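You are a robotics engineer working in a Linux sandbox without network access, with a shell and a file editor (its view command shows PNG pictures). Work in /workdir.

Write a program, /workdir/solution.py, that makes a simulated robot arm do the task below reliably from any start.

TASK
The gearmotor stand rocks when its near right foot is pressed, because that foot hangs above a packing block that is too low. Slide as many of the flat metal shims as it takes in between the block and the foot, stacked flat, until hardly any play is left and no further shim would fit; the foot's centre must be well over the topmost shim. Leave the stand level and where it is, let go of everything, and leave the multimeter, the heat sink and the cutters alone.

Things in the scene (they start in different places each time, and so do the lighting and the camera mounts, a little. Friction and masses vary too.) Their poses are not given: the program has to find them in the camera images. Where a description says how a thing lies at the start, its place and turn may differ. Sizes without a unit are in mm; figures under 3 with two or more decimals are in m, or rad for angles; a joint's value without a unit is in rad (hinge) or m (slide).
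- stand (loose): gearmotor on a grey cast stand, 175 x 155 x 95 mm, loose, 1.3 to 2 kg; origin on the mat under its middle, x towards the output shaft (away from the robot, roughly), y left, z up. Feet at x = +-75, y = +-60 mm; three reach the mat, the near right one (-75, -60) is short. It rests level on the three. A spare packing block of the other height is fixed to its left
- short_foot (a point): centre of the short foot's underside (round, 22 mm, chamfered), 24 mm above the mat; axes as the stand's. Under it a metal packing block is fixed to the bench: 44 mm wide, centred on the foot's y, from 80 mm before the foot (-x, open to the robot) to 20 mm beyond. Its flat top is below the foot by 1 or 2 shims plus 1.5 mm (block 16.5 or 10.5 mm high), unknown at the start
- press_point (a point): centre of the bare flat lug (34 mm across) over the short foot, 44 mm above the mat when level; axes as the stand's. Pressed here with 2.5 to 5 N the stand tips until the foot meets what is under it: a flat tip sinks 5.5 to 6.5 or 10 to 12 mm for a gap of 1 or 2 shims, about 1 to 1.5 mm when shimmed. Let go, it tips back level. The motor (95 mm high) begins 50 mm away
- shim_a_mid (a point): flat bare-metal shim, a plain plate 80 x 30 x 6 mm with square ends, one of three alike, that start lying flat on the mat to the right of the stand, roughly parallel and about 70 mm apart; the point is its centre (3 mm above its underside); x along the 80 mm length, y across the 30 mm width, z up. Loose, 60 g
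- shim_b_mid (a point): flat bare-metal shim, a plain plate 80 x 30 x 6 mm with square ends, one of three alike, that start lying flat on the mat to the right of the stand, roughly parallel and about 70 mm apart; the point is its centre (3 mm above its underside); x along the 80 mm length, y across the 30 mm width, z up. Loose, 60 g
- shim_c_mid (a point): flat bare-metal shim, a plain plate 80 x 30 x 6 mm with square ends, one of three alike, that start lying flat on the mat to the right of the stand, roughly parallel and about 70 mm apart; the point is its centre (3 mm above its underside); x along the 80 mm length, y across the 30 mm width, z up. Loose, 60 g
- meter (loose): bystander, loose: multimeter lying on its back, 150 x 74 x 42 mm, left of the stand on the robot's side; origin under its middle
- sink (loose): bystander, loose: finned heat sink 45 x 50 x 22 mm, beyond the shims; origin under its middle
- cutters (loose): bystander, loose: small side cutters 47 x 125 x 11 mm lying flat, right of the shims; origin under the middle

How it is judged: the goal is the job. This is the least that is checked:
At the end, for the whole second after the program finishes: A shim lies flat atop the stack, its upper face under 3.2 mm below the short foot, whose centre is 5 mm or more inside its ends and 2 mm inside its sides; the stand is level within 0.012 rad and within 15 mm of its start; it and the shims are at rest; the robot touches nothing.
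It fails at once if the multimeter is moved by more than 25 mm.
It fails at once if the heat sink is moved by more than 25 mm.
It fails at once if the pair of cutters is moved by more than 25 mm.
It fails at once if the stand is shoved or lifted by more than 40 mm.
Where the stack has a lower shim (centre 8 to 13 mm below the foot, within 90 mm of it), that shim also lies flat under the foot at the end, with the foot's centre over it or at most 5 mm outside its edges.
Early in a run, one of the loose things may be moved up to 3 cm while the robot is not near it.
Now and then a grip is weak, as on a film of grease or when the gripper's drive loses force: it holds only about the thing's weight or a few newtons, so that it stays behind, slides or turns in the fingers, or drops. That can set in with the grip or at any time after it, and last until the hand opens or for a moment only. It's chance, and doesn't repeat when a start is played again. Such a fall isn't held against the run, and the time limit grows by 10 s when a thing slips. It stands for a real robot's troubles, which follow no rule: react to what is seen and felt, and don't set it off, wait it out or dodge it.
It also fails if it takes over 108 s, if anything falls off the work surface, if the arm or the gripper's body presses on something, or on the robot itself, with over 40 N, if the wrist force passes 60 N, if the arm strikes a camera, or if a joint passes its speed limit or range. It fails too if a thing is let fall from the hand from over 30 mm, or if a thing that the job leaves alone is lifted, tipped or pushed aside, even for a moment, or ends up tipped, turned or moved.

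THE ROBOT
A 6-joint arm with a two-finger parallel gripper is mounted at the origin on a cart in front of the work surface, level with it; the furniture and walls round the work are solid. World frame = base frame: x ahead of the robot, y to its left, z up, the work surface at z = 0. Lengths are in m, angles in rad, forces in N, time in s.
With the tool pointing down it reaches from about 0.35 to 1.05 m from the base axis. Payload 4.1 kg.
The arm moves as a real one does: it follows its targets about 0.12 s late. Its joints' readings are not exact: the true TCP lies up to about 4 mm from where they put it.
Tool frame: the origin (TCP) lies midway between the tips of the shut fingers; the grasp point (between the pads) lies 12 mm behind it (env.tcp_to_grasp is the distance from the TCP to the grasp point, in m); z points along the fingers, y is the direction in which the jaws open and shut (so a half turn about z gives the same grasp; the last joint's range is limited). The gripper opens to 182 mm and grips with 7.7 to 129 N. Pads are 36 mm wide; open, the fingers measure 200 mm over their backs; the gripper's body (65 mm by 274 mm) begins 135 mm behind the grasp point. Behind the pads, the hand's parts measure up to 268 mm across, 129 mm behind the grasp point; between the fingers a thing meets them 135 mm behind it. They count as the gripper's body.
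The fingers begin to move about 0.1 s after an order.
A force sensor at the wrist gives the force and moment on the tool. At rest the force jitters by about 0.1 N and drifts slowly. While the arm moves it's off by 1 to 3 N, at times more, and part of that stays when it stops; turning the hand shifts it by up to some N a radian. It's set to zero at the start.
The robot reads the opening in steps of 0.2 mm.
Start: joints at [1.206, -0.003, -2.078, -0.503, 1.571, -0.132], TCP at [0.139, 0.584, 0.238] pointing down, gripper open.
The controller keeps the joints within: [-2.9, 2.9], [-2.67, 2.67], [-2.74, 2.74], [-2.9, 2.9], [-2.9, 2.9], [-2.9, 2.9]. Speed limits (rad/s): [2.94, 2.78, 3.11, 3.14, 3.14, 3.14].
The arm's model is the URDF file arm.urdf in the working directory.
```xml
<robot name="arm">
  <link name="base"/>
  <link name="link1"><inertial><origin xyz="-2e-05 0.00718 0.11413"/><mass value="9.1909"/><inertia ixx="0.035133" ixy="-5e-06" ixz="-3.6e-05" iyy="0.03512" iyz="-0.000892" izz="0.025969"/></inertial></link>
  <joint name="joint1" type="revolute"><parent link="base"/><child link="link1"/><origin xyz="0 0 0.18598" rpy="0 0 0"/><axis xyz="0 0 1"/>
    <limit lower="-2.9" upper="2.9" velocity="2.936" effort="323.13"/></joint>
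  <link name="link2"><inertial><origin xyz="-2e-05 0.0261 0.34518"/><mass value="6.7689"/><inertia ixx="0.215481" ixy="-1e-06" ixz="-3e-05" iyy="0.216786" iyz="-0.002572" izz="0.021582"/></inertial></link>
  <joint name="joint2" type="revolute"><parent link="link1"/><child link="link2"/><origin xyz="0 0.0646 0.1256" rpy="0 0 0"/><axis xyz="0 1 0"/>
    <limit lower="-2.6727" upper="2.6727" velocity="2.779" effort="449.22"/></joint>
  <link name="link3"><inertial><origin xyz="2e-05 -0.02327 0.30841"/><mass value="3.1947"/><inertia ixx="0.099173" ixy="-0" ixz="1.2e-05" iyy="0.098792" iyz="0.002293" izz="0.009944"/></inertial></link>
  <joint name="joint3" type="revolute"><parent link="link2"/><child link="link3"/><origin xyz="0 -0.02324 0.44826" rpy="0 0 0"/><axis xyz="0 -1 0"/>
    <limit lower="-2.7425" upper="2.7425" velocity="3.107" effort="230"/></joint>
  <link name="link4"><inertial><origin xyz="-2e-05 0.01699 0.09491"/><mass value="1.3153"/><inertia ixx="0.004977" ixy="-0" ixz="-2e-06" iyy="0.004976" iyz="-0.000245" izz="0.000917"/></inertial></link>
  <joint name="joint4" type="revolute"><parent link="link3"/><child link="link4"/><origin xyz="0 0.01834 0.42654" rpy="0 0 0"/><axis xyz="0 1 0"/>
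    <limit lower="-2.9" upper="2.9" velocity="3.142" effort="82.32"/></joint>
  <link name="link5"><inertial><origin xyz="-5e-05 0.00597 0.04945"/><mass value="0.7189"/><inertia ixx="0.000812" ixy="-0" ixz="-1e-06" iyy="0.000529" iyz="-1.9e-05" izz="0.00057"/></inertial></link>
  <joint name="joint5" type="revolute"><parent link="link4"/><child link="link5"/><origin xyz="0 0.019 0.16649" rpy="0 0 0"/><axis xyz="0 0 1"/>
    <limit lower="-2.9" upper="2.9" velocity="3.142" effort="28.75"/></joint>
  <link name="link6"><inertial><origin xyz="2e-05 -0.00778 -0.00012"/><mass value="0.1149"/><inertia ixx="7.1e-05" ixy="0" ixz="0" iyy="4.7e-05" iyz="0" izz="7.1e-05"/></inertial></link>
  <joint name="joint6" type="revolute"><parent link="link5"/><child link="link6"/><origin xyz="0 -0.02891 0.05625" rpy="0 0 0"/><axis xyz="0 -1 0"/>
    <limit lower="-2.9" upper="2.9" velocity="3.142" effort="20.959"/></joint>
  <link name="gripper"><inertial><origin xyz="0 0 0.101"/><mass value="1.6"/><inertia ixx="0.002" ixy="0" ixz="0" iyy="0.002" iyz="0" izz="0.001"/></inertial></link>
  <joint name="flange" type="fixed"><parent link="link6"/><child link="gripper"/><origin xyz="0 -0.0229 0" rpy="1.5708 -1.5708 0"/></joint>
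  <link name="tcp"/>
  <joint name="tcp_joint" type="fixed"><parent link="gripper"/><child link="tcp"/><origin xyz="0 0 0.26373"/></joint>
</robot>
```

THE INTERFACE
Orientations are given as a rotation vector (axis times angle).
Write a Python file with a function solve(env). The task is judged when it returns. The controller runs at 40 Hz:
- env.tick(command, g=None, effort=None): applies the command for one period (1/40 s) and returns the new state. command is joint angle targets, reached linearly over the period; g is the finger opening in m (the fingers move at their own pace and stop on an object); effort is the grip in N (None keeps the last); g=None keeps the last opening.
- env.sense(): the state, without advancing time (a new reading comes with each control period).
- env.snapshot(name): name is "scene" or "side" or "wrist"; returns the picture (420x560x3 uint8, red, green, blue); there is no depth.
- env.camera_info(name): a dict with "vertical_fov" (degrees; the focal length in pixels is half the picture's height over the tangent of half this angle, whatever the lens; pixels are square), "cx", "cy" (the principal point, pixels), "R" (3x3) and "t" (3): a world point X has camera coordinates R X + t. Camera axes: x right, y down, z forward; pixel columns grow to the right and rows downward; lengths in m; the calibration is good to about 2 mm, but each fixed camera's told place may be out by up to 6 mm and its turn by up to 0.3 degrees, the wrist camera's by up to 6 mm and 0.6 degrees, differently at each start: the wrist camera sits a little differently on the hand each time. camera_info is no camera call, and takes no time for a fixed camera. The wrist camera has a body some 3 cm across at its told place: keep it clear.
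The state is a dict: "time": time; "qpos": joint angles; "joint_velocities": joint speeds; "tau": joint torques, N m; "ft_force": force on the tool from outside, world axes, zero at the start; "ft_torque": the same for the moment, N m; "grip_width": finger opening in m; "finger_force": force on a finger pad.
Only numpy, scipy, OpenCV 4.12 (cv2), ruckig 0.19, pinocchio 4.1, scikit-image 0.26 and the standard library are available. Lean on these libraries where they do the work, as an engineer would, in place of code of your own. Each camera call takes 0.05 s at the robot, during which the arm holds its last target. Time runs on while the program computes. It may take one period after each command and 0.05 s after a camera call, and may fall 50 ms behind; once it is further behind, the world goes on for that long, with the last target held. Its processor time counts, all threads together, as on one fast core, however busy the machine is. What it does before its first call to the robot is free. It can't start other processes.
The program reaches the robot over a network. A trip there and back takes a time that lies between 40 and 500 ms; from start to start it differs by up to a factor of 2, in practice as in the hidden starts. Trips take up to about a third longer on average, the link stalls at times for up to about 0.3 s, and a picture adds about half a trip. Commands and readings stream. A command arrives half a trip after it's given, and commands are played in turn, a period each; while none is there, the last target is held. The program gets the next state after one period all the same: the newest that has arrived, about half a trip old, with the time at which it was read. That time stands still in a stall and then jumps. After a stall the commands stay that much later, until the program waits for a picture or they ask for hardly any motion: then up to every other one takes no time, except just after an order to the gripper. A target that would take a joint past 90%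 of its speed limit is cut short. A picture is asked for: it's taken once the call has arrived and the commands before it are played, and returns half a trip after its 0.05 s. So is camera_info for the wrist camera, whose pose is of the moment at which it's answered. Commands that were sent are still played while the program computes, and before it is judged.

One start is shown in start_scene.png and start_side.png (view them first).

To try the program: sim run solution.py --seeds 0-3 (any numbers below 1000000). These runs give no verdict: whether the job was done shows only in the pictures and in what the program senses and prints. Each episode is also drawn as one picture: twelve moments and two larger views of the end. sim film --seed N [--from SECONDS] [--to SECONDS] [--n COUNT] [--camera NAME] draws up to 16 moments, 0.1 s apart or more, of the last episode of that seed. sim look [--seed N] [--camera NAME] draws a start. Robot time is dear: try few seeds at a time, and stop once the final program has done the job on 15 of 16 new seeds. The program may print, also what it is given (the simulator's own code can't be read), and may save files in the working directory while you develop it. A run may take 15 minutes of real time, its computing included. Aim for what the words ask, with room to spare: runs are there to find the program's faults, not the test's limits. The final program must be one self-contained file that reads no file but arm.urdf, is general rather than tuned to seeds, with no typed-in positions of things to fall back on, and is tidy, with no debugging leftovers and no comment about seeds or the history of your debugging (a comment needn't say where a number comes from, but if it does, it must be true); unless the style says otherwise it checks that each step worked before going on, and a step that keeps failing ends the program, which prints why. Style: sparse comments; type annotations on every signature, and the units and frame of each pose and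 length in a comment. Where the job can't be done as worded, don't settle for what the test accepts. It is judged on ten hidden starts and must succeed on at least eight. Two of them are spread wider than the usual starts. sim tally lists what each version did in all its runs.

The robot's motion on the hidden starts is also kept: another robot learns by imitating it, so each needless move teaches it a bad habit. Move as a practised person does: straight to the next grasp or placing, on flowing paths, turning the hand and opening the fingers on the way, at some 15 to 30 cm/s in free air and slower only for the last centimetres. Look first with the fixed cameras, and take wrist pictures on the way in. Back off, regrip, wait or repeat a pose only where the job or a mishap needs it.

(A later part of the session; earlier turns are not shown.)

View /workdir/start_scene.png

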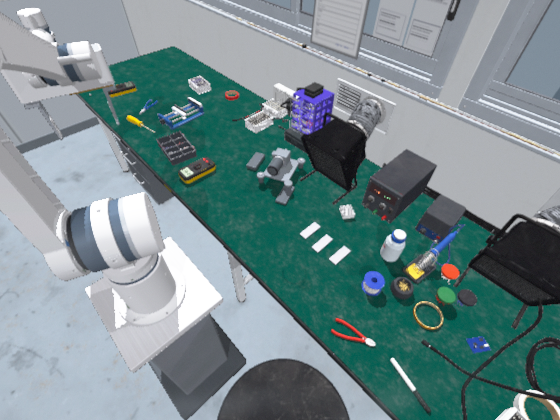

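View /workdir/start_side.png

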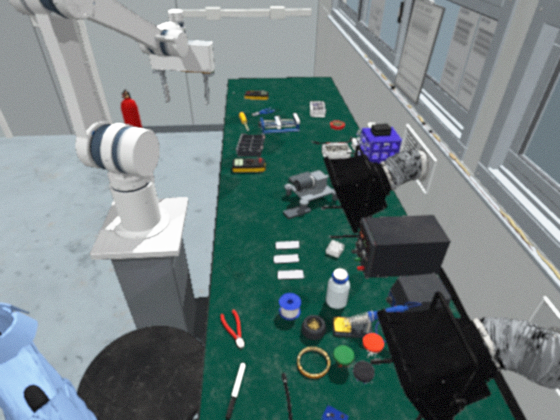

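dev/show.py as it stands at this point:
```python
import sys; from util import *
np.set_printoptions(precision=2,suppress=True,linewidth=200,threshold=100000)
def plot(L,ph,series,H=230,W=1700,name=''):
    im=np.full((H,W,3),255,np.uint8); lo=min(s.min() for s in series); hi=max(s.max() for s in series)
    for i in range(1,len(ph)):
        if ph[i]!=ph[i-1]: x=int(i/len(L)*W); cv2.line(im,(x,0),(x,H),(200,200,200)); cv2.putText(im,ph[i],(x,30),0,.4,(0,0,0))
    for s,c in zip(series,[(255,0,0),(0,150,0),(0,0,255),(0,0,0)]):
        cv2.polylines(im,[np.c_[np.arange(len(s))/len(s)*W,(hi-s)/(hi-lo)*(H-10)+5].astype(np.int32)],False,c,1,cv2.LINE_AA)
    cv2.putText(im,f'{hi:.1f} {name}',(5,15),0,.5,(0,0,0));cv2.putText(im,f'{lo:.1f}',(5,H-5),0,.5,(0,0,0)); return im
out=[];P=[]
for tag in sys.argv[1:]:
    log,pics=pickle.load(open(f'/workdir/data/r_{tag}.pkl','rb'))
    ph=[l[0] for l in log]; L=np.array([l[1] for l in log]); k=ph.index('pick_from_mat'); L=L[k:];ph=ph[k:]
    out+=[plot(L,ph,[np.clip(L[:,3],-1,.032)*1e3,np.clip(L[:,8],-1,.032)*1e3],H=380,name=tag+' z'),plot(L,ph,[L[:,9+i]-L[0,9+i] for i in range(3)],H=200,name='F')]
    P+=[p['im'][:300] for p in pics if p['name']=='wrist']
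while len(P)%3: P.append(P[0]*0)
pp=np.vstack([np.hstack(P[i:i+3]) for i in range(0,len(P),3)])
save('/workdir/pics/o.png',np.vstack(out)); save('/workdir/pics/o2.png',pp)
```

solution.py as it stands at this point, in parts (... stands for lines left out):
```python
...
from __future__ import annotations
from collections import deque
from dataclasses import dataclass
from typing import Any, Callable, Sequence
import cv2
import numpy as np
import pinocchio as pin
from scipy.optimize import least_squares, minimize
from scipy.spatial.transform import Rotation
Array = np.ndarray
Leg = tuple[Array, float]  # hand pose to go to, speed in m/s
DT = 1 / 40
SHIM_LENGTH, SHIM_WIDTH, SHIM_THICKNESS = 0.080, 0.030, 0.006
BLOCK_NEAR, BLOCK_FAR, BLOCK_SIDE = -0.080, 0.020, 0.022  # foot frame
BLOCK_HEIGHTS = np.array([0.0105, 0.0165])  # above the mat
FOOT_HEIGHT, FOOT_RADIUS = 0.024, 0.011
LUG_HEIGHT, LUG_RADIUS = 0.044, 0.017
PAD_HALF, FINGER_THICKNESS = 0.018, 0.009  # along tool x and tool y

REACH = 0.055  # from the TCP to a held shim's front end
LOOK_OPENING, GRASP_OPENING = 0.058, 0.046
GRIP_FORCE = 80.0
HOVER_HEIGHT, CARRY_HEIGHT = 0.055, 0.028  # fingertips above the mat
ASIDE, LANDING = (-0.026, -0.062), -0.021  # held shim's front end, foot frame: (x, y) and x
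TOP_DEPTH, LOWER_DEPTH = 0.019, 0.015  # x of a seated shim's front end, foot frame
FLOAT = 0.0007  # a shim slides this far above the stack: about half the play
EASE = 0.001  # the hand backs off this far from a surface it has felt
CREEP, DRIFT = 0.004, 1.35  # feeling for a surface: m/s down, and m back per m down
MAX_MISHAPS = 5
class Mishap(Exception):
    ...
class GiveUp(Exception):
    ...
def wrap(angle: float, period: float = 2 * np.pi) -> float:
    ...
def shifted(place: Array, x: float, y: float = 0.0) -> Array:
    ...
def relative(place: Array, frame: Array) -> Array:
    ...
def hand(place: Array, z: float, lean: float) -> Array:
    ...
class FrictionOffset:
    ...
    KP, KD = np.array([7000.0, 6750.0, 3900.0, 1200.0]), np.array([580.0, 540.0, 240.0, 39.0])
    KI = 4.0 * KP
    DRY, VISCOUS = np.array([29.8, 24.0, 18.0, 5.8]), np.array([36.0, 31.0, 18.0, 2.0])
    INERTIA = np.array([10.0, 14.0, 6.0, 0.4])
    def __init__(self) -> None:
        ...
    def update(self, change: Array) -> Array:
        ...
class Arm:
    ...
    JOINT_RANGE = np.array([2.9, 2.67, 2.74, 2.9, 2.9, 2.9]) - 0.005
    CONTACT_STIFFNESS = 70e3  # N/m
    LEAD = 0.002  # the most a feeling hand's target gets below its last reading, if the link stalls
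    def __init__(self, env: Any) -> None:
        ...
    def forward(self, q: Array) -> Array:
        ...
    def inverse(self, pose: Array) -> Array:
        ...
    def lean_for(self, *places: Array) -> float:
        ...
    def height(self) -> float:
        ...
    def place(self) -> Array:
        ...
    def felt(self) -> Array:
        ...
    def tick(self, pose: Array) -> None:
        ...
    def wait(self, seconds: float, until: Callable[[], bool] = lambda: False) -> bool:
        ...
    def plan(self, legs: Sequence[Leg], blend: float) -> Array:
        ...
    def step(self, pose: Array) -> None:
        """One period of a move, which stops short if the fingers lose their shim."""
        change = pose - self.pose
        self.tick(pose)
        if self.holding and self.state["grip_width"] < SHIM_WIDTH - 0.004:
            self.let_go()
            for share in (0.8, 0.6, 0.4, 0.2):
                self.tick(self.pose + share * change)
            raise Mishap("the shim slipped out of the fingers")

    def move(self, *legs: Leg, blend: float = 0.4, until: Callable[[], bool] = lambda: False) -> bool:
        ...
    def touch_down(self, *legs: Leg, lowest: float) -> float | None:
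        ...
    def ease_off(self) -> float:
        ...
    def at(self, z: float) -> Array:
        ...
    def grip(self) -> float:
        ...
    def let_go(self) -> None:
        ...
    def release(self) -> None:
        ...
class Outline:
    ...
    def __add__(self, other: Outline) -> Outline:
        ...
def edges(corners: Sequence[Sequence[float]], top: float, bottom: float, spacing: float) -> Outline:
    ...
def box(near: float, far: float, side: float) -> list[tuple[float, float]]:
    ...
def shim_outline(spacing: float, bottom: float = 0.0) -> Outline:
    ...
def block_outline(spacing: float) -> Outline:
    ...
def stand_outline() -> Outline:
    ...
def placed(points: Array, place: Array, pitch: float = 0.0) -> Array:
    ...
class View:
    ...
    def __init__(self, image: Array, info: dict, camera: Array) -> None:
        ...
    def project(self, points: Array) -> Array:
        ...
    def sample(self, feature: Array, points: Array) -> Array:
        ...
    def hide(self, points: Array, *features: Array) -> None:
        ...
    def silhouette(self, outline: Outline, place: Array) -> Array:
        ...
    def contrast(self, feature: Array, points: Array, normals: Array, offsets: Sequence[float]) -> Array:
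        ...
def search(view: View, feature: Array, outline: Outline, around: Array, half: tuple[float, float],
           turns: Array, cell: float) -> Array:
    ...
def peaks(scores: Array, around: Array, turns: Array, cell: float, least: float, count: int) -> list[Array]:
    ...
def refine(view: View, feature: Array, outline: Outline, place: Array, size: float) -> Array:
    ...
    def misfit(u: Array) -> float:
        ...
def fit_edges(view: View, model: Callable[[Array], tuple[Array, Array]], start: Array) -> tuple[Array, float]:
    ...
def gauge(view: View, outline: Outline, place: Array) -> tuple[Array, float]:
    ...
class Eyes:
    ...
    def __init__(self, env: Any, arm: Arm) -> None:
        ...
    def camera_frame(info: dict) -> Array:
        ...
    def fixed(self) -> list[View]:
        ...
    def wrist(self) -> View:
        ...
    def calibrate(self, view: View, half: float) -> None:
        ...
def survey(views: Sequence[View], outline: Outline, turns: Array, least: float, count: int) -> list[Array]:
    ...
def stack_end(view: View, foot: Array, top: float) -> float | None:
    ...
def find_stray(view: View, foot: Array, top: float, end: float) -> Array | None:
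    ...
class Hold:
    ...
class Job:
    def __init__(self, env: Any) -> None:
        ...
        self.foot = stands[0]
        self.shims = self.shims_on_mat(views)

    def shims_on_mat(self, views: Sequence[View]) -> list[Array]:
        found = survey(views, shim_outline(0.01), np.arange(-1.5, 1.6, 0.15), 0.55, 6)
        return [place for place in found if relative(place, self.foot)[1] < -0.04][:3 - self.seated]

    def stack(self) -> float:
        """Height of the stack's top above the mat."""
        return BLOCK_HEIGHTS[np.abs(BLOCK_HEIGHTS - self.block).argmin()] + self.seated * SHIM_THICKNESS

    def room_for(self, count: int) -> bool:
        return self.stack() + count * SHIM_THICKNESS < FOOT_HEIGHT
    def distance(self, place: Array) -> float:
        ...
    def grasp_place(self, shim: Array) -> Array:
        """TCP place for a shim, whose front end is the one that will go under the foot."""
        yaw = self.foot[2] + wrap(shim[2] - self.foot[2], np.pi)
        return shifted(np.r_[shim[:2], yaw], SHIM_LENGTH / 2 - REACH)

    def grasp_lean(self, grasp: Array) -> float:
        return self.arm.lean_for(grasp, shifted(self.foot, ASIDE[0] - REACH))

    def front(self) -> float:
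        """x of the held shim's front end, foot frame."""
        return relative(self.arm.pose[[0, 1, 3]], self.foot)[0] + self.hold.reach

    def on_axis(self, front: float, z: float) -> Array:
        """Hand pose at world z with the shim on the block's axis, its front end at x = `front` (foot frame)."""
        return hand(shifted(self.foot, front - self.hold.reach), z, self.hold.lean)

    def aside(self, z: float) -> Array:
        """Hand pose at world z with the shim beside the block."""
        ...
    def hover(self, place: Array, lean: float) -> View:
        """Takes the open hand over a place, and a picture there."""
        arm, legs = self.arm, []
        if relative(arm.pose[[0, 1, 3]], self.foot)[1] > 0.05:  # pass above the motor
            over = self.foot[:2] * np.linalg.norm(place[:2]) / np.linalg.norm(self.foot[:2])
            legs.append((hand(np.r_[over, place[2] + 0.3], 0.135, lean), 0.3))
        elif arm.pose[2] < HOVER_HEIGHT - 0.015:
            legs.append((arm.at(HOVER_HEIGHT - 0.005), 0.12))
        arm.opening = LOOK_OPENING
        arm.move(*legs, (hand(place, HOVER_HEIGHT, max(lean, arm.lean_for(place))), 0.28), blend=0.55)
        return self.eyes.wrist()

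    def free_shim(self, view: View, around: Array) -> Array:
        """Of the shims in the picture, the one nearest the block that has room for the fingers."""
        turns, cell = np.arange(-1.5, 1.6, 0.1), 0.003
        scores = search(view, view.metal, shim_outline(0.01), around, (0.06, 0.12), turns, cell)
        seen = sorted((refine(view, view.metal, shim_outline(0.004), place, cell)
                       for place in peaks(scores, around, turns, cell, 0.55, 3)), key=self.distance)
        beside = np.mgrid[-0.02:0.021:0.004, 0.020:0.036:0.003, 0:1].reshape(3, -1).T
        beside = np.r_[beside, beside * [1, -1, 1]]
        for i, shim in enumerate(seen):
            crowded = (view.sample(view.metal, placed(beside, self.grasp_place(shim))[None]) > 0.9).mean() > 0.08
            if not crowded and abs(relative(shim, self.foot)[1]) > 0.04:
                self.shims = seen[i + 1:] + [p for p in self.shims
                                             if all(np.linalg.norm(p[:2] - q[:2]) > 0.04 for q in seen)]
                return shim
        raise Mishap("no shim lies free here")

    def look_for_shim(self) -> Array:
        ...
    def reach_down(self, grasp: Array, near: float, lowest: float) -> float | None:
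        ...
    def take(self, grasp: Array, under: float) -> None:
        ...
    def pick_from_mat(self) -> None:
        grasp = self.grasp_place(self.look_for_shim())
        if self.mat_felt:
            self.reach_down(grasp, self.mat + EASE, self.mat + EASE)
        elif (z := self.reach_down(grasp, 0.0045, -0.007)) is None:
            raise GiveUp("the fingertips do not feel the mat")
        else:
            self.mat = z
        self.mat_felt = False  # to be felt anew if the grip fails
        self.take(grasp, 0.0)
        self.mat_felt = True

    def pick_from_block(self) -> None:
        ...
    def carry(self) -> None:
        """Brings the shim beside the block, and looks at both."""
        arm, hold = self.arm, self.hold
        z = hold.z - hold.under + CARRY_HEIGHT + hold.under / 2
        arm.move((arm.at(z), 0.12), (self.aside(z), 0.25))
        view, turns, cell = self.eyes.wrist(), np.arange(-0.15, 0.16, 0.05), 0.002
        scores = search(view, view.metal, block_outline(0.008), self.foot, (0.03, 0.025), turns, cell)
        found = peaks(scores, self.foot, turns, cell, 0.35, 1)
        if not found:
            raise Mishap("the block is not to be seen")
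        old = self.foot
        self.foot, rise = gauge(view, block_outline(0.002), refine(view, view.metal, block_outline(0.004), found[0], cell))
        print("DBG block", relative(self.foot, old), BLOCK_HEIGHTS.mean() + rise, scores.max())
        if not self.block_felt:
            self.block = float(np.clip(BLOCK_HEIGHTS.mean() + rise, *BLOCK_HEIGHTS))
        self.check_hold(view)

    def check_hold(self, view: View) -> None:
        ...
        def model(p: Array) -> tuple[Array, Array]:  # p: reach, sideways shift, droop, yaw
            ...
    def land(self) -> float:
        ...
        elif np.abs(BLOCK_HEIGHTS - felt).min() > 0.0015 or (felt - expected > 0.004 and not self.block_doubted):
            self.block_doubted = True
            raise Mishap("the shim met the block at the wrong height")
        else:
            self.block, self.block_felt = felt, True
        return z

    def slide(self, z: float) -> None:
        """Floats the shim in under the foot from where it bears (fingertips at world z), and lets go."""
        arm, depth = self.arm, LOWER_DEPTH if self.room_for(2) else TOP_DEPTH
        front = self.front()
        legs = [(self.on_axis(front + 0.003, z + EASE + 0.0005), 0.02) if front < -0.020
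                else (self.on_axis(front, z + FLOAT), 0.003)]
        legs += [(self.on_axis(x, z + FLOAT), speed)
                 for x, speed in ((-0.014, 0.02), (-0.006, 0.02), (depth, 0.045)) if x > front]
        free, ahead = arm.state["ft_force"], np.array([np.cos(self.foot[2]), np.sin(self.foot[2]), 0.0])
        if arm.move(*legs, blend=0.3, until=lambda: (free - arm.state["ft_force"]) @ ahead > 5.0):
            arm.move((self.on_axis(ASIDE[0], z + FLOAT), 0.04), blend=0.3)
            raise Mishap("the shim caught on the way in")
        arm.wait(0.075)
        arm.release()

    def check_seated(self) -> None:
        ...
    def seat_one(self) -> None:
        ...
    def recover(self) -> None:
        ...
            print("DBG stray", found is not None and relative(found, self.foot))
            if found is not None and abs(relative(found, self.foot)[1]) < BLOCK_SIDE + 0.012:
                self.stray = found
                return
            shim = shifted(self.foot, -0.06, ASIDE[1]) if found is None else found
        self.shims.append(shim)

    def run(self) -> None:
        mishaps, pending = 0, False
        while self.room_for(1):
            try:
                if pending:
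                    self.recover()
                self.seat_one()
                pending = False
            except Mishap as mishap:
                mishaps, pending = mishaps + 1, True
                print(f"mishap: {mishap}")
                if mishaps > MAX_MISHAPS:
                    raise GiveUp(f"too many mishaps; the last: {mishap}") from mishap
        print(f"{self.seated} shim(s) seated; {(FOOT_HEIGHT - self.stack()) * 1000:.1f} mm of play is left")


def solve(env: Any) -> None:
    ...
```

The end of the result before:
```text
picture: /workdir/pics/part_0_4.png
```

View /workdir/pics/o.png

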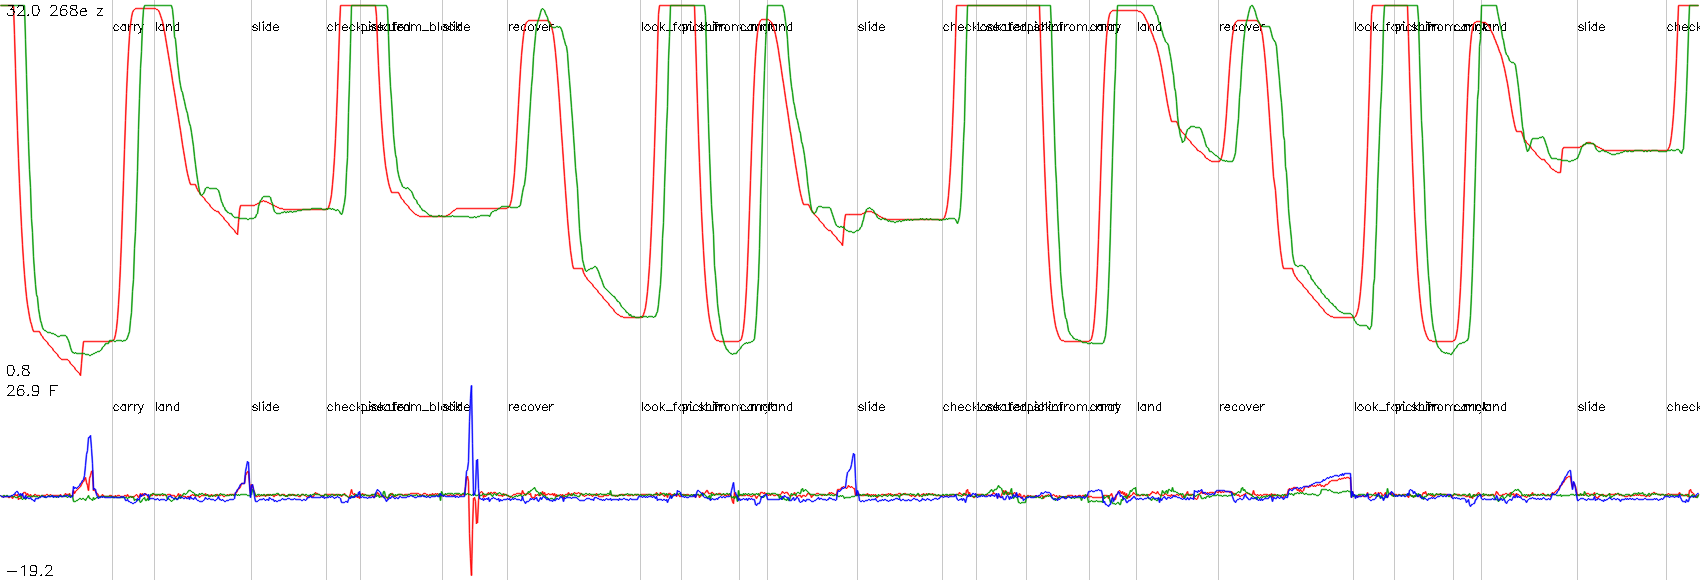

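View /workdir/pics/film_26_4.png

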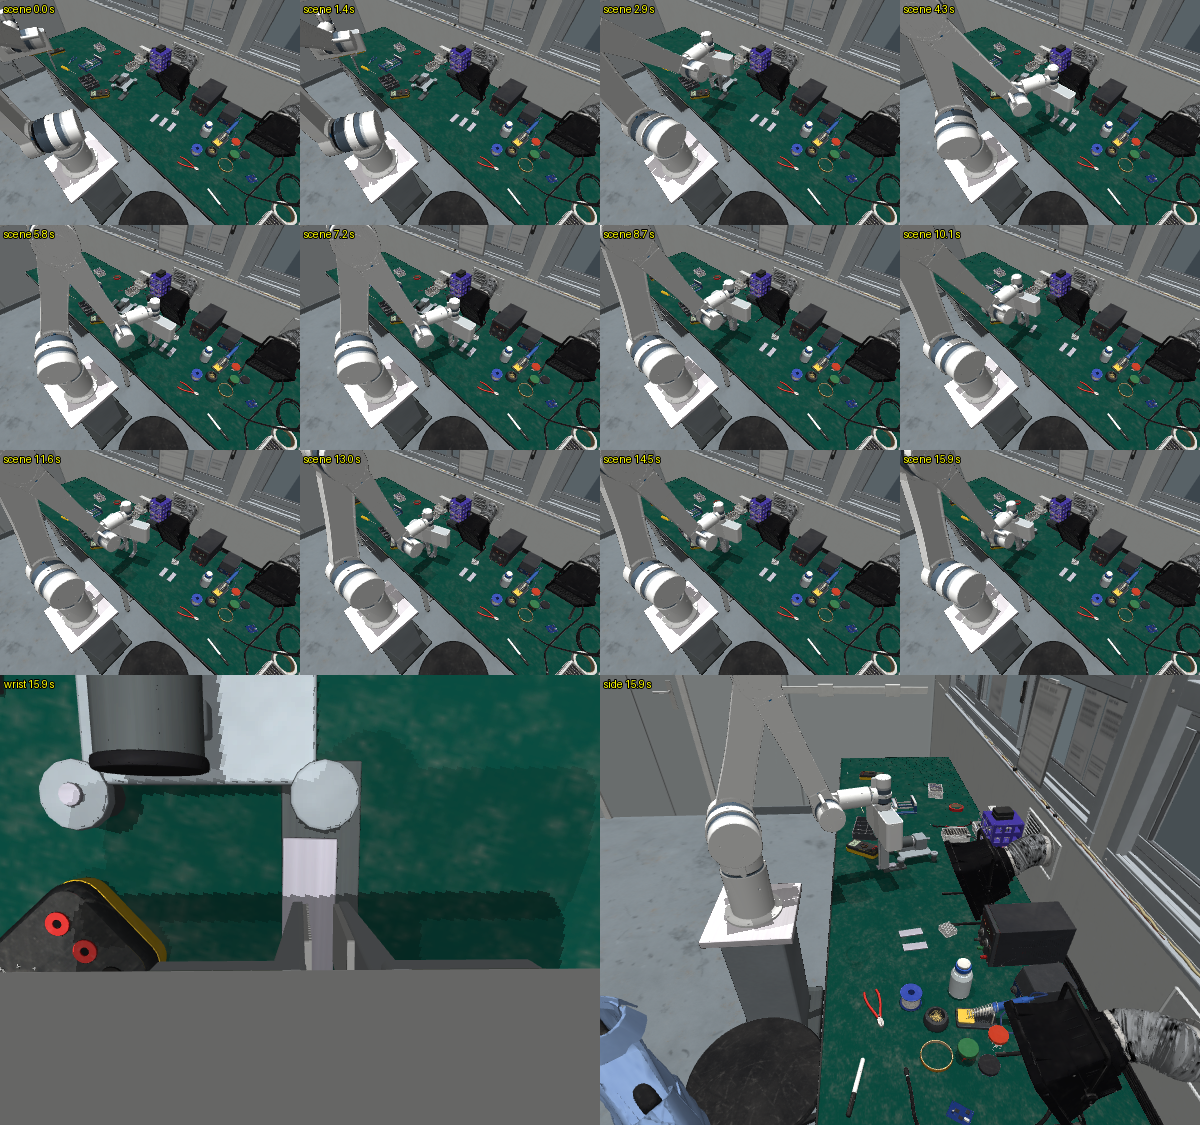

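```bash
cd /workdir; python - <<'E'
s=open('solution.py').read()
def rep(a,b):
    global s
    assert s.count(a)==1,(s.count(a),a); s=s.replace(a,b)
def between(a,b,new):
    global s
    i=s.index(a); j=s.index(b,i); s=s[:i]+new+s[j:]
rep("self.tick(self.pose + share * change)","self.tick(self.pose + share * change * [1, 1, 0, 1, 1] + [0.0, 0.0, 0.0015, 0.0, 0.0])")
rep("which stops short if the fingers lose their shim","which brakes and rises if the fingers lose their shim")
rep("self.mat + EASE, self.mat + EASE)","self.mat + 0.002, self.mat + EASE)")
between("    def slide(self","    def run(self",'''    def depth(self) -> float:
        """x (foot frame) for the next shim's front end: a lower one stays back, to carry the upper one's landing."""
        return LOWER_DEPTH if self.room_for(2) else TOP_DEPTH

    def advance(self, *legs: Leg) -> bool:
        """Follows legs along the block; False if something resists."""
        arm = self.arm
        free, ahead = arm.state["ft_force"], np.array([np.cos(self.foot[2]), np.sin(self.foot[2]), 0.0])
        return not arm.move(*legs, blend=0.3, until=lambda: (free - arm.state["ft_force"]) @ ahead > 5.0)

    def slide(self, z: float) -> None:
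        """Floats the shim in under the foot from where it bears (fingertips at world z), and lets go."""
        arm = self.arm
        front = relative(arm.pose[[0, 1, 3]], self.foot)[0] + self.hold.reach
        if not self.advance((self.on_axis(front + 0.003, z + EASE + 0.0005), 0.02),
                            (self.on_axis(-0.014, z + FLOAT), 0.02), (self.on_axis(-0.006, z + FLOAT), 0.02),
                            (self.on_axis(self.depth(), z + FLOAT), 0.045)):
            arm.move((self.on_axis(ASIDE[0], z + FLOAT), 0.04), blend=0.3)
            raise Mishap("the shim caught on the way in")
        arm.wait(0.075)
        arm.release()

    def push_home(self, end: float) -> None:
        """Nudges a shim that stayed behind on the stack by its near end, which is at x = `end` (foot frame)."""
        arm, z = self.arm, self.mat + self.stack() + 0.002
        behind = shifted(self.foot, end - PAD_HALF - 0.004)
        lean, home = arm.lean_for(behind), self.depth() - SHIM_LENGTH - PAD_HALF
        arm.opening = PUSH_OPENING
        if arm.touch_down((hand(behind, z + 0.020, lean), 0.12), (hand(behind, z + 0.006, lean), 0.05),
                          lowest=z) is not None:
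            raise Mishap("the fingertips came down on the shim")
        pushed = self.advance((hand(shifted(self.foot, home), z, lean), 0.02))
        arm.move((hand(shifted(arm.pose[[0, 1, 3]], -0.006), z + 0.002, lean), 0.03), blend=0.3)
        arm.opening = GRASP_OPENING
        if not pushed:
            raise Mishap("the shim will not go further in")

    def is_seated(self, end: float) -> bool:
        """Whether the newest shim is well under the foot, with the stack reaching back to x = `end`."""
        return end > (self.stack_end - 0.0035 if self.seated else FOOT_RADIUS - SHIM_LENGTH - 0.003)

    def check_seated(self) -> None:
        """Lifts the hand clear and looks how far in the shim lies."""
        arm = self.arm
        arm.move((arm.at(arm.pose[2] + 0.012), 0.08),
                 (hand(shifted(self.foot, -0.055), HOVER_HEIGHT + 0.005, self.hold.lean), 0.15))
        end = stack_end(self.eyes.wrist(), self.foot, self.stack() + SHIM_THICKNESS)
        print("DBG end", end)
        if end is None or not self.is_seated(end):
            raise Mishap("the shim stayed behind on the stack")
        self.seated, self.stack_end, arm.let_go_at = self.seated + 1, end, None

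    def seat_one(self) -> None:
        if self.stray is None:
            self.pick_from_mat()
        else:
            self.pick_from_block()
        self.carry()
        self.slide(self.land())
        self.check_seated()

    def lay_aside(self) -> None:
        arm = self.arm
        z = max(self.mat + CARRY_HEIGHT, arm.pose[2])
        arm.move((arm.at(z), 0.08), (self.aside(z), 0.15))
        arm.effort = 10.0  # so that the mat turns the shim flat
        arm.touch_down((self.aside(self.mat + 0.006), 0.05), lowest=self.mat + 0.003)
        arm.release()

    def recover(self) -> None:
        """Empties the hand and finds out where the shim has got to."""
        arm = self.arm
        if arm.holding:
            self.lay_aside()
        if arm.let_go_at is None:
            return
        shim = shifted(arm.let_go_at, REACH - SHIM_LENGTH / 2)
        if self.distance(shim) < 0.055:
            view = self.hover(shifted(self.foot, -0.095), 0.0)
            end = stack_end(view, self.foot, self.stack() + SHIM_THICKNESS)
            if self.block_felt and end and not self.is_seated(end) and end + SHIM_LENGTH > LANDING:
                self.push_home(end)
                return self.check_seated()
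            found = find_stray(view, self.foot, self.stack(), self.stack_end)
            print("DBG stray", end, found is not None and relative(found, self.foot))
            if found is not None and abs(relative(found, self.foot)[1]) < BLOCK_SIDE + 0.012:
                self.stray = found
            shim = shifted(self.foot, -0.06, ASIDE[1]) if found is None else found
        if self.stray is None:
            self.shims.append(shim)
        arm.let_go_at = None

''')
rep('''                if pending:
                    self.recover()
                self.seat_one()
                pending = False
''','''                if pending:
                    self.recover()
                else:
                    self.seat_one()
                pending = False
''')
between("    def front(self)","    def on_axis","")
rep("LOOK_OPENING, GRASP_OPENING = 0.058, 0.046","LOOK_OPENING, GRASP_OPENING, PUSH_OPENING = 0.058, 0.046, 0.014")
open('solution.py','w').write(s)
E
sed -i "s/'recover',/'recover','push_home',/" dev/rec.py
cat > dev/mk.sh <<'X'
mk(){ cp dev/rec.py dev/$1.py; cat >> dev/$1.py <<E
ST={'n':0,'done':set()}
PLAN=$2
def HOOK(a,ph):
    if ST['n']>0:
        ST['n']-=1
        if ST['n']==0 and a.holding: a.opening=0.0
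        return
    if not a.holding or not hasattr(S,'JOB'): return
    j=S.JOB; r=S.relative(a.pose[[0,1,3]],j.foot)
    for k,(p,seated,cond,n,w) in enumerate(PLAN):
        if k not in ST['done'] and ph==p and j.seated==seated and cond(r,j):
            ST['done'].add(k); ST['n']=n; a.opening=w; print('INJECT',k,r); return
E
}
X
. dev/mk.sh
mk injA "[('land',0,lambda r,j:r[1]>-0.025,3,0.034),('slide',1,lambda r,j:r[0]>-0.07,45,0.033)]"
mk injB "[('slide',0,lambda r,j:r[0]>-0.063,40,0.033),('land',1,lambda r,j:r[1]>-0.025,3,0.034)]"
sim run dev/injA.py --seeds 4 & sim run dev/injB.py --seeds 3; wait
```

```text
seed 4: ran (40.93 s, 0.14 s of it while the program computed)
  peaks (forces smoothed over 0.04 s; joint_speed as a share of its limit): {'wrist_N': 14.74, 'joint_speed': 0.19}
  printed:
    DBG shim [ 0.5305 -0.0954  0.0868] -0.006550511483564853 [-0.001 -0.001  0.   ] 0.62231374 0.003710276433160134 -0.0012970089523734437 0.009857756928627337
    DBG block [ 0.0026 -0.0021  0.0141] 0.010509772890640786 1.0
    DBG hold [0.0561 0.0013 0.0111 0.0012 1.    ]
    INJECT 0 [-0.0819 -0.0237 -0.0057]
    mishap: the shim slipped out of the fingers
    DBG stray None [-0.0653 -0.0168 -0.0858]
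    DBG block [-0.0006 -0.0023 -0.0001] 0.009848397512919589 0.98841447
    DBG hold [ 0.0554  0.0014  0.0018 -0.0014  1.    ]
    DBG land 0.010496453247345888 0.0105 0.011518888704060173 0.00238815244195305 -0.006550511483564853
    DBG end -0.06700000000000003
    DBG shim [ 0.5489 -0.1666  0.1381] 0.0015628595606614717 [-0.001 -0.001  0.   ] 0.62231374 8.792971729353044e-05 -0.0010169660731688909 -0.0013540394054341043
    DBG block [ 0.0004  0.0012 -0.001 ] 0.010583480514153917 0.9988912
    DBG hold [ 0.0543  0.0012 -0.0026  0.0102  1.    ]
    DBG land 0.016320438789227572 0.016496453247345888 0.0010198443583254255 0.00238815244195305 -0.006550511483564853
    INJECT 1 [-0.0699 -0.      0.    ]
    DBG end -0.08600000000000005
    mishap: the shim stayed behind on the stack
    DBG end -0.06400000000000003
    2 shim(s) seated; 1.5 mm of play is left
    tag a05a t 39.5833
seed 3: ran (47.53 s, 0.1 s of it while the program computed)
  peaks (forces smoothed over 0.04 s; joint_speed as a share of its limit): {'wrist_N': 14.4, 'joint_speed': 0.23}
  printed:
    DBG shim [ 0.6024 -0.0488 -0.1582] 0.0017181277725218087 [0.001 0.    0.   ] 0.87201226 -0.0026178911465558727 0.0015477285377540951 -0.0007563871742100048
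    DBG block [-0.0003  0.0026  0.0108] 0.010688771976721719 0.99709314
    DBG hold [ 0.0566  0.0006  0.0234 -0.0029  1.    ]
    DBG land 0.010361488876038613 0.010688771976721719 0.0009157537401769107 0.002632523015740407 0.0017181277725218087
    INJECT 0 [-0.063  0.     0.   ]
    DBG end -0.08800000000000005
    mishap: the shim stayed behind on the stack
    DBG end -0.06500000000000003
    DBG shim [ 0.5959 -0.1179 -0.2781] 0.0005911921804125893 [0.001 0.    0.   ] 0.8829788 -0.00042104617839221106 0.00039229785409154304 -0.0021168499228381155
    DBG block [-0.0002  0.0003  0.0004] 0.0106790815703076 1.0
    DBG hold [0.0549 0.0005 0.0253 0.0006 0.9833]
    INJECT 1 [-0.0796 -0.023  -0.0001]
    mishap: the shim slipped out of the fingers
    DBG stray -0.06400000000000003 [-0.0669 -0.0297 -0.1606]
    mishap: the fingers got no firm hold of the shim
    DBG stray -0.06300000000000003 [-0.0691 -0.0402 -0.2151]
    mishap: no shim lies free here
    DBG shim [ 0.5928 -0.1903 -0.0609] 0.001499743691403161 [0.001 0.    0.   ] 0.8829788 -0.0004388822985984789 0.0008146434994936101 -0.0032870370370357005
    DBG block [ 0.0006  0.     -0.0029] 0.010571080102433827 0.99688554
    DBG hold [ 0.0547  0.0005  0.0459 -0.0045  0.7167]
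    DBG land 0.016222611210765292 0.016361488876038614 0.0009964788341924767 0.002632523015740407 0.0017181277725218087
    DBG end -0.06400000000000003
    2 shim(s) seated; 1.5 mm of play is left
    tag 4eb7 t 46.1583
seed 4 drawn, picture: /workdir/pics/film_28_4.png
1 run
seed 3 drawn, picture: /workdir/pics/film_29_3.png
1 run
```

```bash
cd /workdir/dev; python show.py a05a 4eb7
```

View /workdir/pics/o2.png

View /workdir/pics/film_29_3.png

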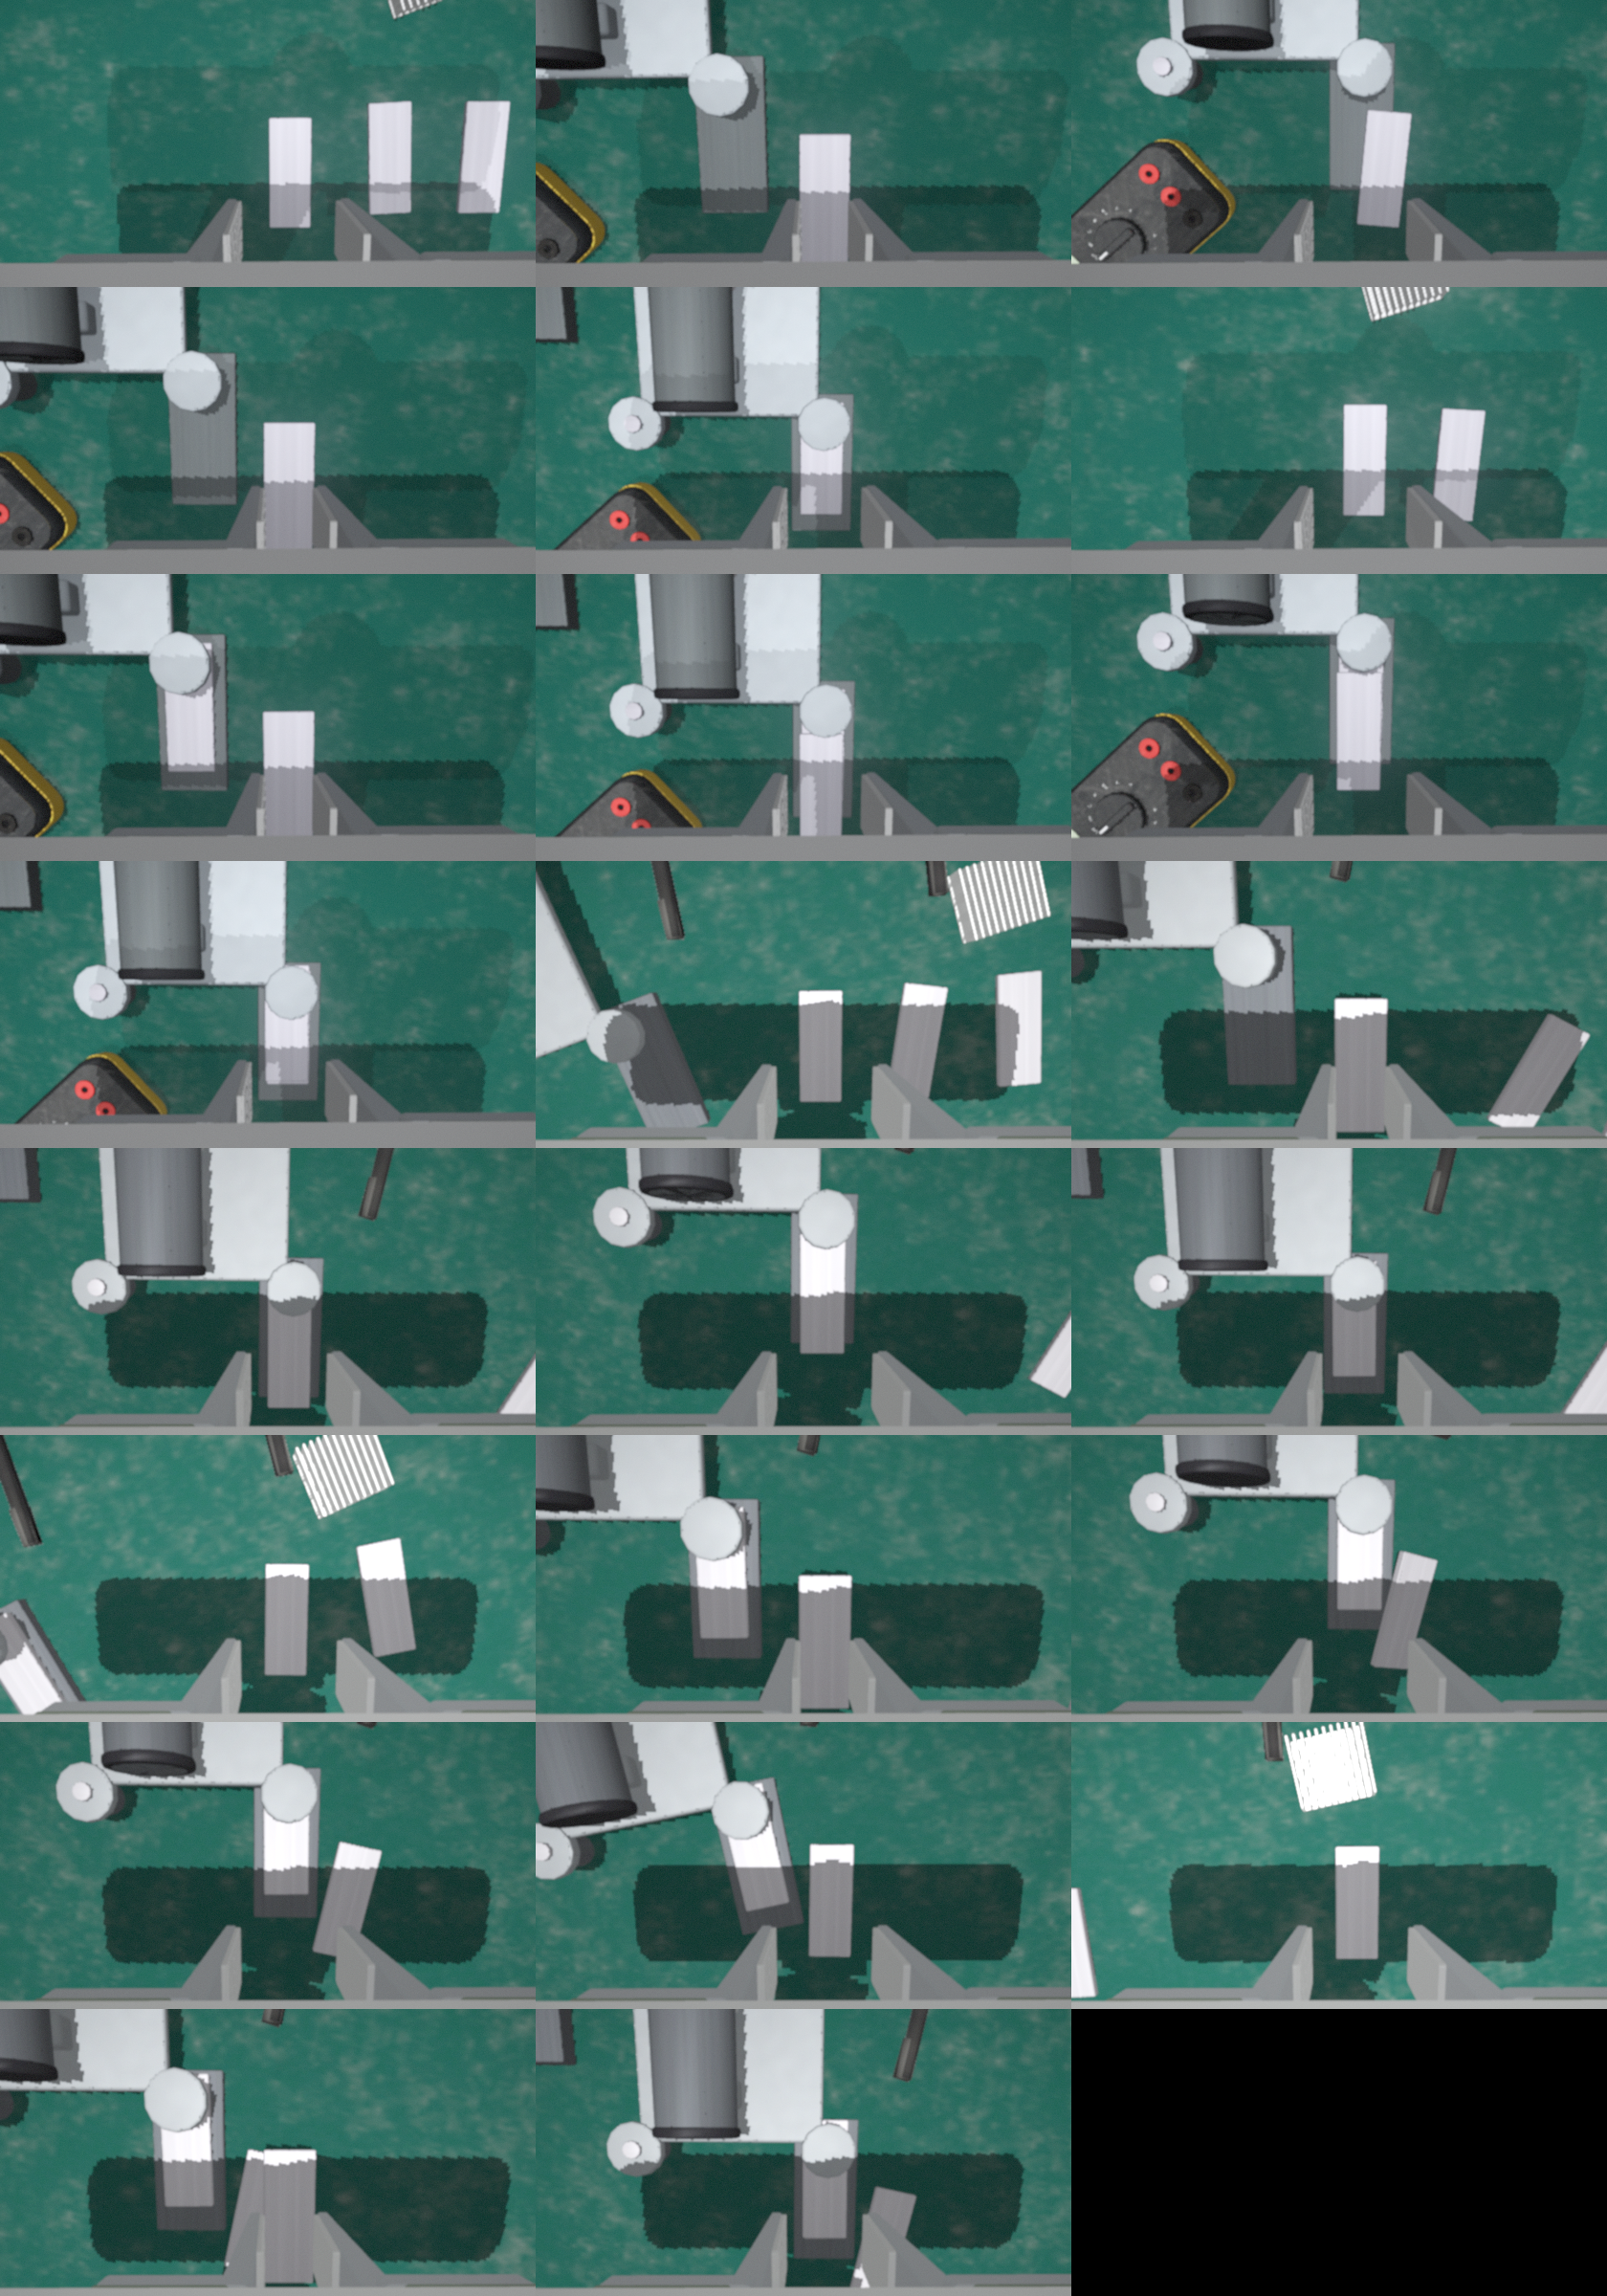

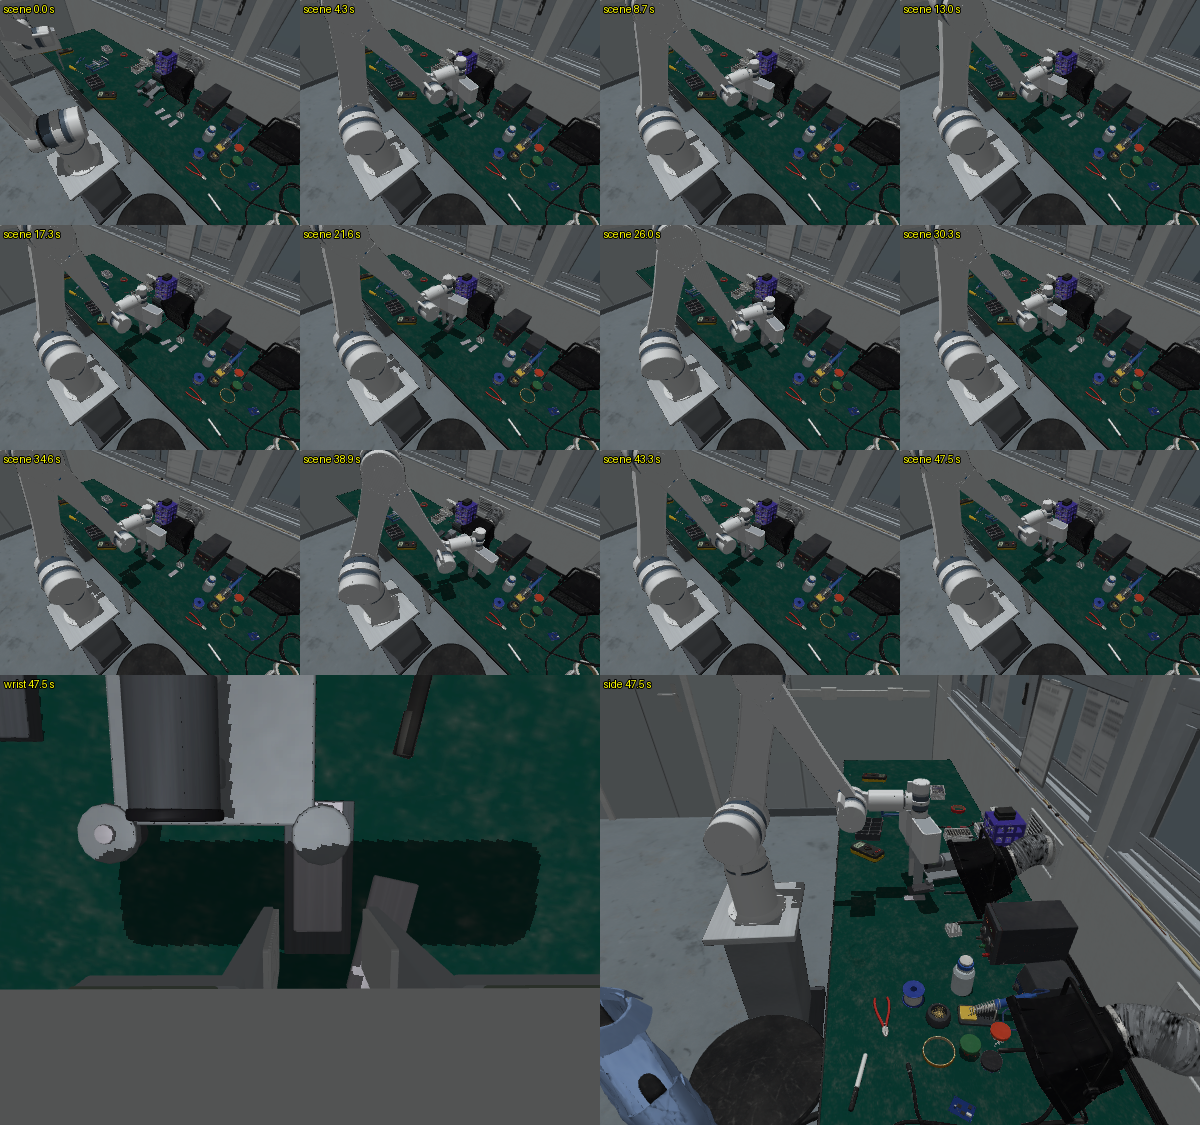

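```bash
cd /workdir; python - <<'E'
s=open('solution.py').read()
def rep(a,b):
    global s
    assert s.count(a)==1,(s.count(a),a); s=s.replace(a,b)
rep("if relative(place, self.foot)[1] < -0.04][:3 - self.seated]","if self.on_open_mat(place)][:3 - self.seated]")
rep("abs(relative(shim, self.foot)[1]) > 0.04:","self.on_open_mat(shim):")
rep('''    def stack(self)''','''    def on_open_mat(self, place: Array) -> bool:
        """Whether a place is right of the stand or before the block, as a loose shim's is."""
        x, y, _ = relative(place, self.foot)
        return y < -0.035 or (x < BLOCK_NEAR - 0.035 and y < 0.08)

    def stack(self)''')
rep("if relative(arm.pose[[0, 1, 3]], self.foot)[1] > 0.05:  # pass above the motor","if arm.pose[2] > PASS_HEIGHT:  # coming from the start: stay high until past the motor")
rep("place[2] + 0.3], 0.135, lean)","place[2] + 0.3], PASS_HEIGHT, lean)")
rep("HOVER_HEIGHT, CARRY_HEIGHT = 0.055, 0.028","PASS_HEIGHT, HOVER_HEIGHT, CARRY_HEIGHT = 0.135, 0.055, 0.028")
rep("self.foot, (0.03, 0.025), turns, cell)","self.foot, (0.04, 0.036), turns, cell)")
open('solution.py','w').write(s)
E
sim run dev/rec.py --seeds 6-11
```

```text
seed 6: ran (15.77 s, 0.07 s of it while the program computed)
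  peaks (forces smoothed over 0.04 s; joint_speed as a share of its limit): {'wrist_N': 19.92, 'joint_speed': 0.21}
  printed:
    DBG shim [ 0.5158 -0.0362 -0.1595] 0.0023784843682410537 [ 0.003 -0.002  0.   ] 0.8567655 -0.0016212525698992958 -0.007786277891299246 0.029833326755276834
    DBG block [-0.0021 -0.0075  0.0082] 0.01538041103276752 0.96394247
    DBG hold [0.0553 0.0007 0.0215 0.0002 1.    ]
    DBG land 0.016057748078934744 0.01538041103276752 0.0017847125231437479 0.0021231445911816527 0.0023784843682410537
    DBG end -0.06400000000000003
    1 shim(s) seated; 1.5 mm of play is left
    tag d2a3 t 14.4083
seed 7: ran (31.57 s, 0.12 s of it while the program computed)
  peaks (forces smoothed over 0.04 s; joint_speed as a share of its limit): {'wrist_N': 17.05, 'joint_speed': 0.29}
  printed:
    DBG shim [ 0.4105 -0.1009  0.0995] -0.0004779126060216771 [0.001 0.001 0.   ] 0.8159432 0.0015014969883784637 -0.0033478968857933206 -0.011565056277353936
    mishap: the shim slipped out of the fingers
    DBG shim [ 0.4091 -0.0914  0.0436] 0.001044339606342994 [0.001 0.001 0.   ] 0.8159432 0.001739436984073577 0.009314652226895903 -0.018343325102289754
    DBG block [ 0.0023 -0.0024  0.0043] 0.009239641908598313 0.9892186
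    DBG hold [0.0557 0.0008 0.016  0.0059 1.    ]
    DBG land 0.010552260049933187 0.0105 0.0010278818944904804 0.00183691383469366 -0.0004779126060216771
    DBG end -0.06800000000000003
    DBG shim [ 0.4245 -0.17    0.029 ] 0.0014034978390425664 [0.001 0.001 0.   ] 0.8159432 -0.001434931711892121 0.0008978509207082013 -0.0003610696976903416
    DBG block [0.0009 0.0012 0.0008] 0.010037652220427521 0.9911522
    DBG hold [0.0559 0.0008 0.0225 0.0079 1.    ]
    DBG land 0.016390349386251776 0.01655226004993319 0.001042850342149741 0.00183691383469366 -0.0004779126060216771
    DBG end -0.06800000000000003
    2 shim(s) seated; 1.5 mm of play is left
    tag debb t 30.1833
seed 8: ran (17.99 s, 0.17 s of it while the program computed)
  peaks (forces smoothed over 0.04 s; joint_speed as a share of its limit): {'wrist_N': 17.35, 'joint_speed': 0.19}
  printed:
    DBG shim [ 0.573  -0.1508 -0.1762] 0.0011990485886500895 [0.002 0.002 0.   ] 0.822499 -0.005650965821143736 -2.13036596820313e-05 0.00923662862725605
    DBG block [-0.0034  0.0016  0.0016] 0.014091634855547196 0.93364346
    DBG hold [ 0.0562 -0.0001  0.0317 -0.0009  1.    ]
    DBG land 0.015832995615517872 0.014091634855547196 0.0010995335916522686 0.002650537709906375 0.0011990485886500895
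    DBG end -0.06400000000000003
    1 shim(s) seated; 1.5 mm of play is left
    tag d0c3 t 16.6083
seed 9: ran (16.08 s, 0.07 s of it while the program computed)
  peaks (forces smoothed over 0.04 s; joint_speed as a share of its limit): {'wrist_N': 12.87, 'joint_speed': 0.2}
  printed:
    DBG shim [ 0.499  -0.1702 -0.146 ] -0.0004899574233609969 [ 0.    -0.003  0.   ] 0.61700267 0.003845915251776512 -0.004968814803807125 -0.0005713399991008616
    DBG block [-0.0018 -0.0095  0.0137] 0.015615454776687337 0.91683114
    DBG hold [0.0559 0.0005 0.0039 0.0002 1.    ]
    DBG land 0.016588167360830144 0.015615454776687337 0.0014664604787670609 0.0023139261920915076 -0.0004899574233609969
    DBG end -0.06300000000000003
    1 shim(s) seated; 1.5 mm of play is left
    tag 4ec8 t 14.725
seed 10: ran (28.77 s, 0.15 s of it while the program computed)
  peaks (forces smoothed over 0.04 s; joint_speed as a share of its limit): {'wrist_N': 11.9, 'joint_speed': 0.2}
  printed:
    DBG shim [ 0.6034 -0.1169 -0.2025] -0.003553904359417938 [0.003 0.005 0.   ] 0.64509225 -0.00014874112698537705 -0.010085627672446145 -4.562947721264976e-05
    DBG block [ 0.0023 -0.0107 -0.0121] 0.010270928577541678 0.9227479
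    DBG hold [ 0.056  -0.0006  0.0369  0.0017  1.    ]
    DBG land 0.0102047408235636 0.0105 0.001067131768752486 0.0027639602821578845 -0.003553904359417938
    DBG end -0.06700000000000003
    DBG shim [ 0.5952 -0.1902 -0.2675] -0.0002442069751692735 [0.003 0.005 0.   ] 0.6982571 0.0007512674291788834 -0.00239679421637598 -0.0015421985545633898
    DBG block [-0.0001 -0.      0.0005] 0.010355192516234919 0.9850163
    DBG hold [ 0.0544 -0.0002  0.0356  0.0047  1.    ]
    DBG land 0.01611060636171926 0.0162047408235636 0.0009849482890883516 0.0027639602821578845 -0.003553904359417938
    DBG end -0.06500000000000003
    2 shim(s) seated; 1.5 mm of play is left
    tag b68e t 27.4
seed 11: ran (15.47 s, 0.18 s of it while the program computed)
  peaks (forces smoothed over 0.04 s; joint_speed as a share of its limit): {'wrist_N': 12.78, 'joint_speed': 0.19}
  printed:
    DBG shim [ 0.546  -0.0782 -0.0221] -0.0021958707051735827 [ 0.005 -0.002  0.   ] 0.74492705 0.002187730603337613 -0.003948510724180116 -0.030227614526176172
    DBG block [ 0.0026 -0.0034 -0.0118] 0.013680565017116664 1.0
    DBG hold [ 0.0554 -0.0002  0.0084  0.0032  1.    ]
    DBG land 0.01586265749947047 0.013680565017116664 0.0016792310460469729 0.0022117340376533547 -0.0021958707051735827
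    DBG end -0.06500000000000003
    1 shim(s) seated; 1.5 mm of play is left
    tag 1568 t 14.1167
seed 6 drawn, picture: /workdir/pics/film_35_6.png
seed 7 drawn, picture: /workdir/pics/film_35_7.png
seed 8 drawn, picture: /workdir/pics/film_35_8.png
seed 9 drawn, picture: /workdir/pics/film_35_9.png
seed 10 drawn, picture: /workdir/pics/film_35_10.png
seed 11 drawn, picture: /workdir/pics/film_35_11.png
6 run
```

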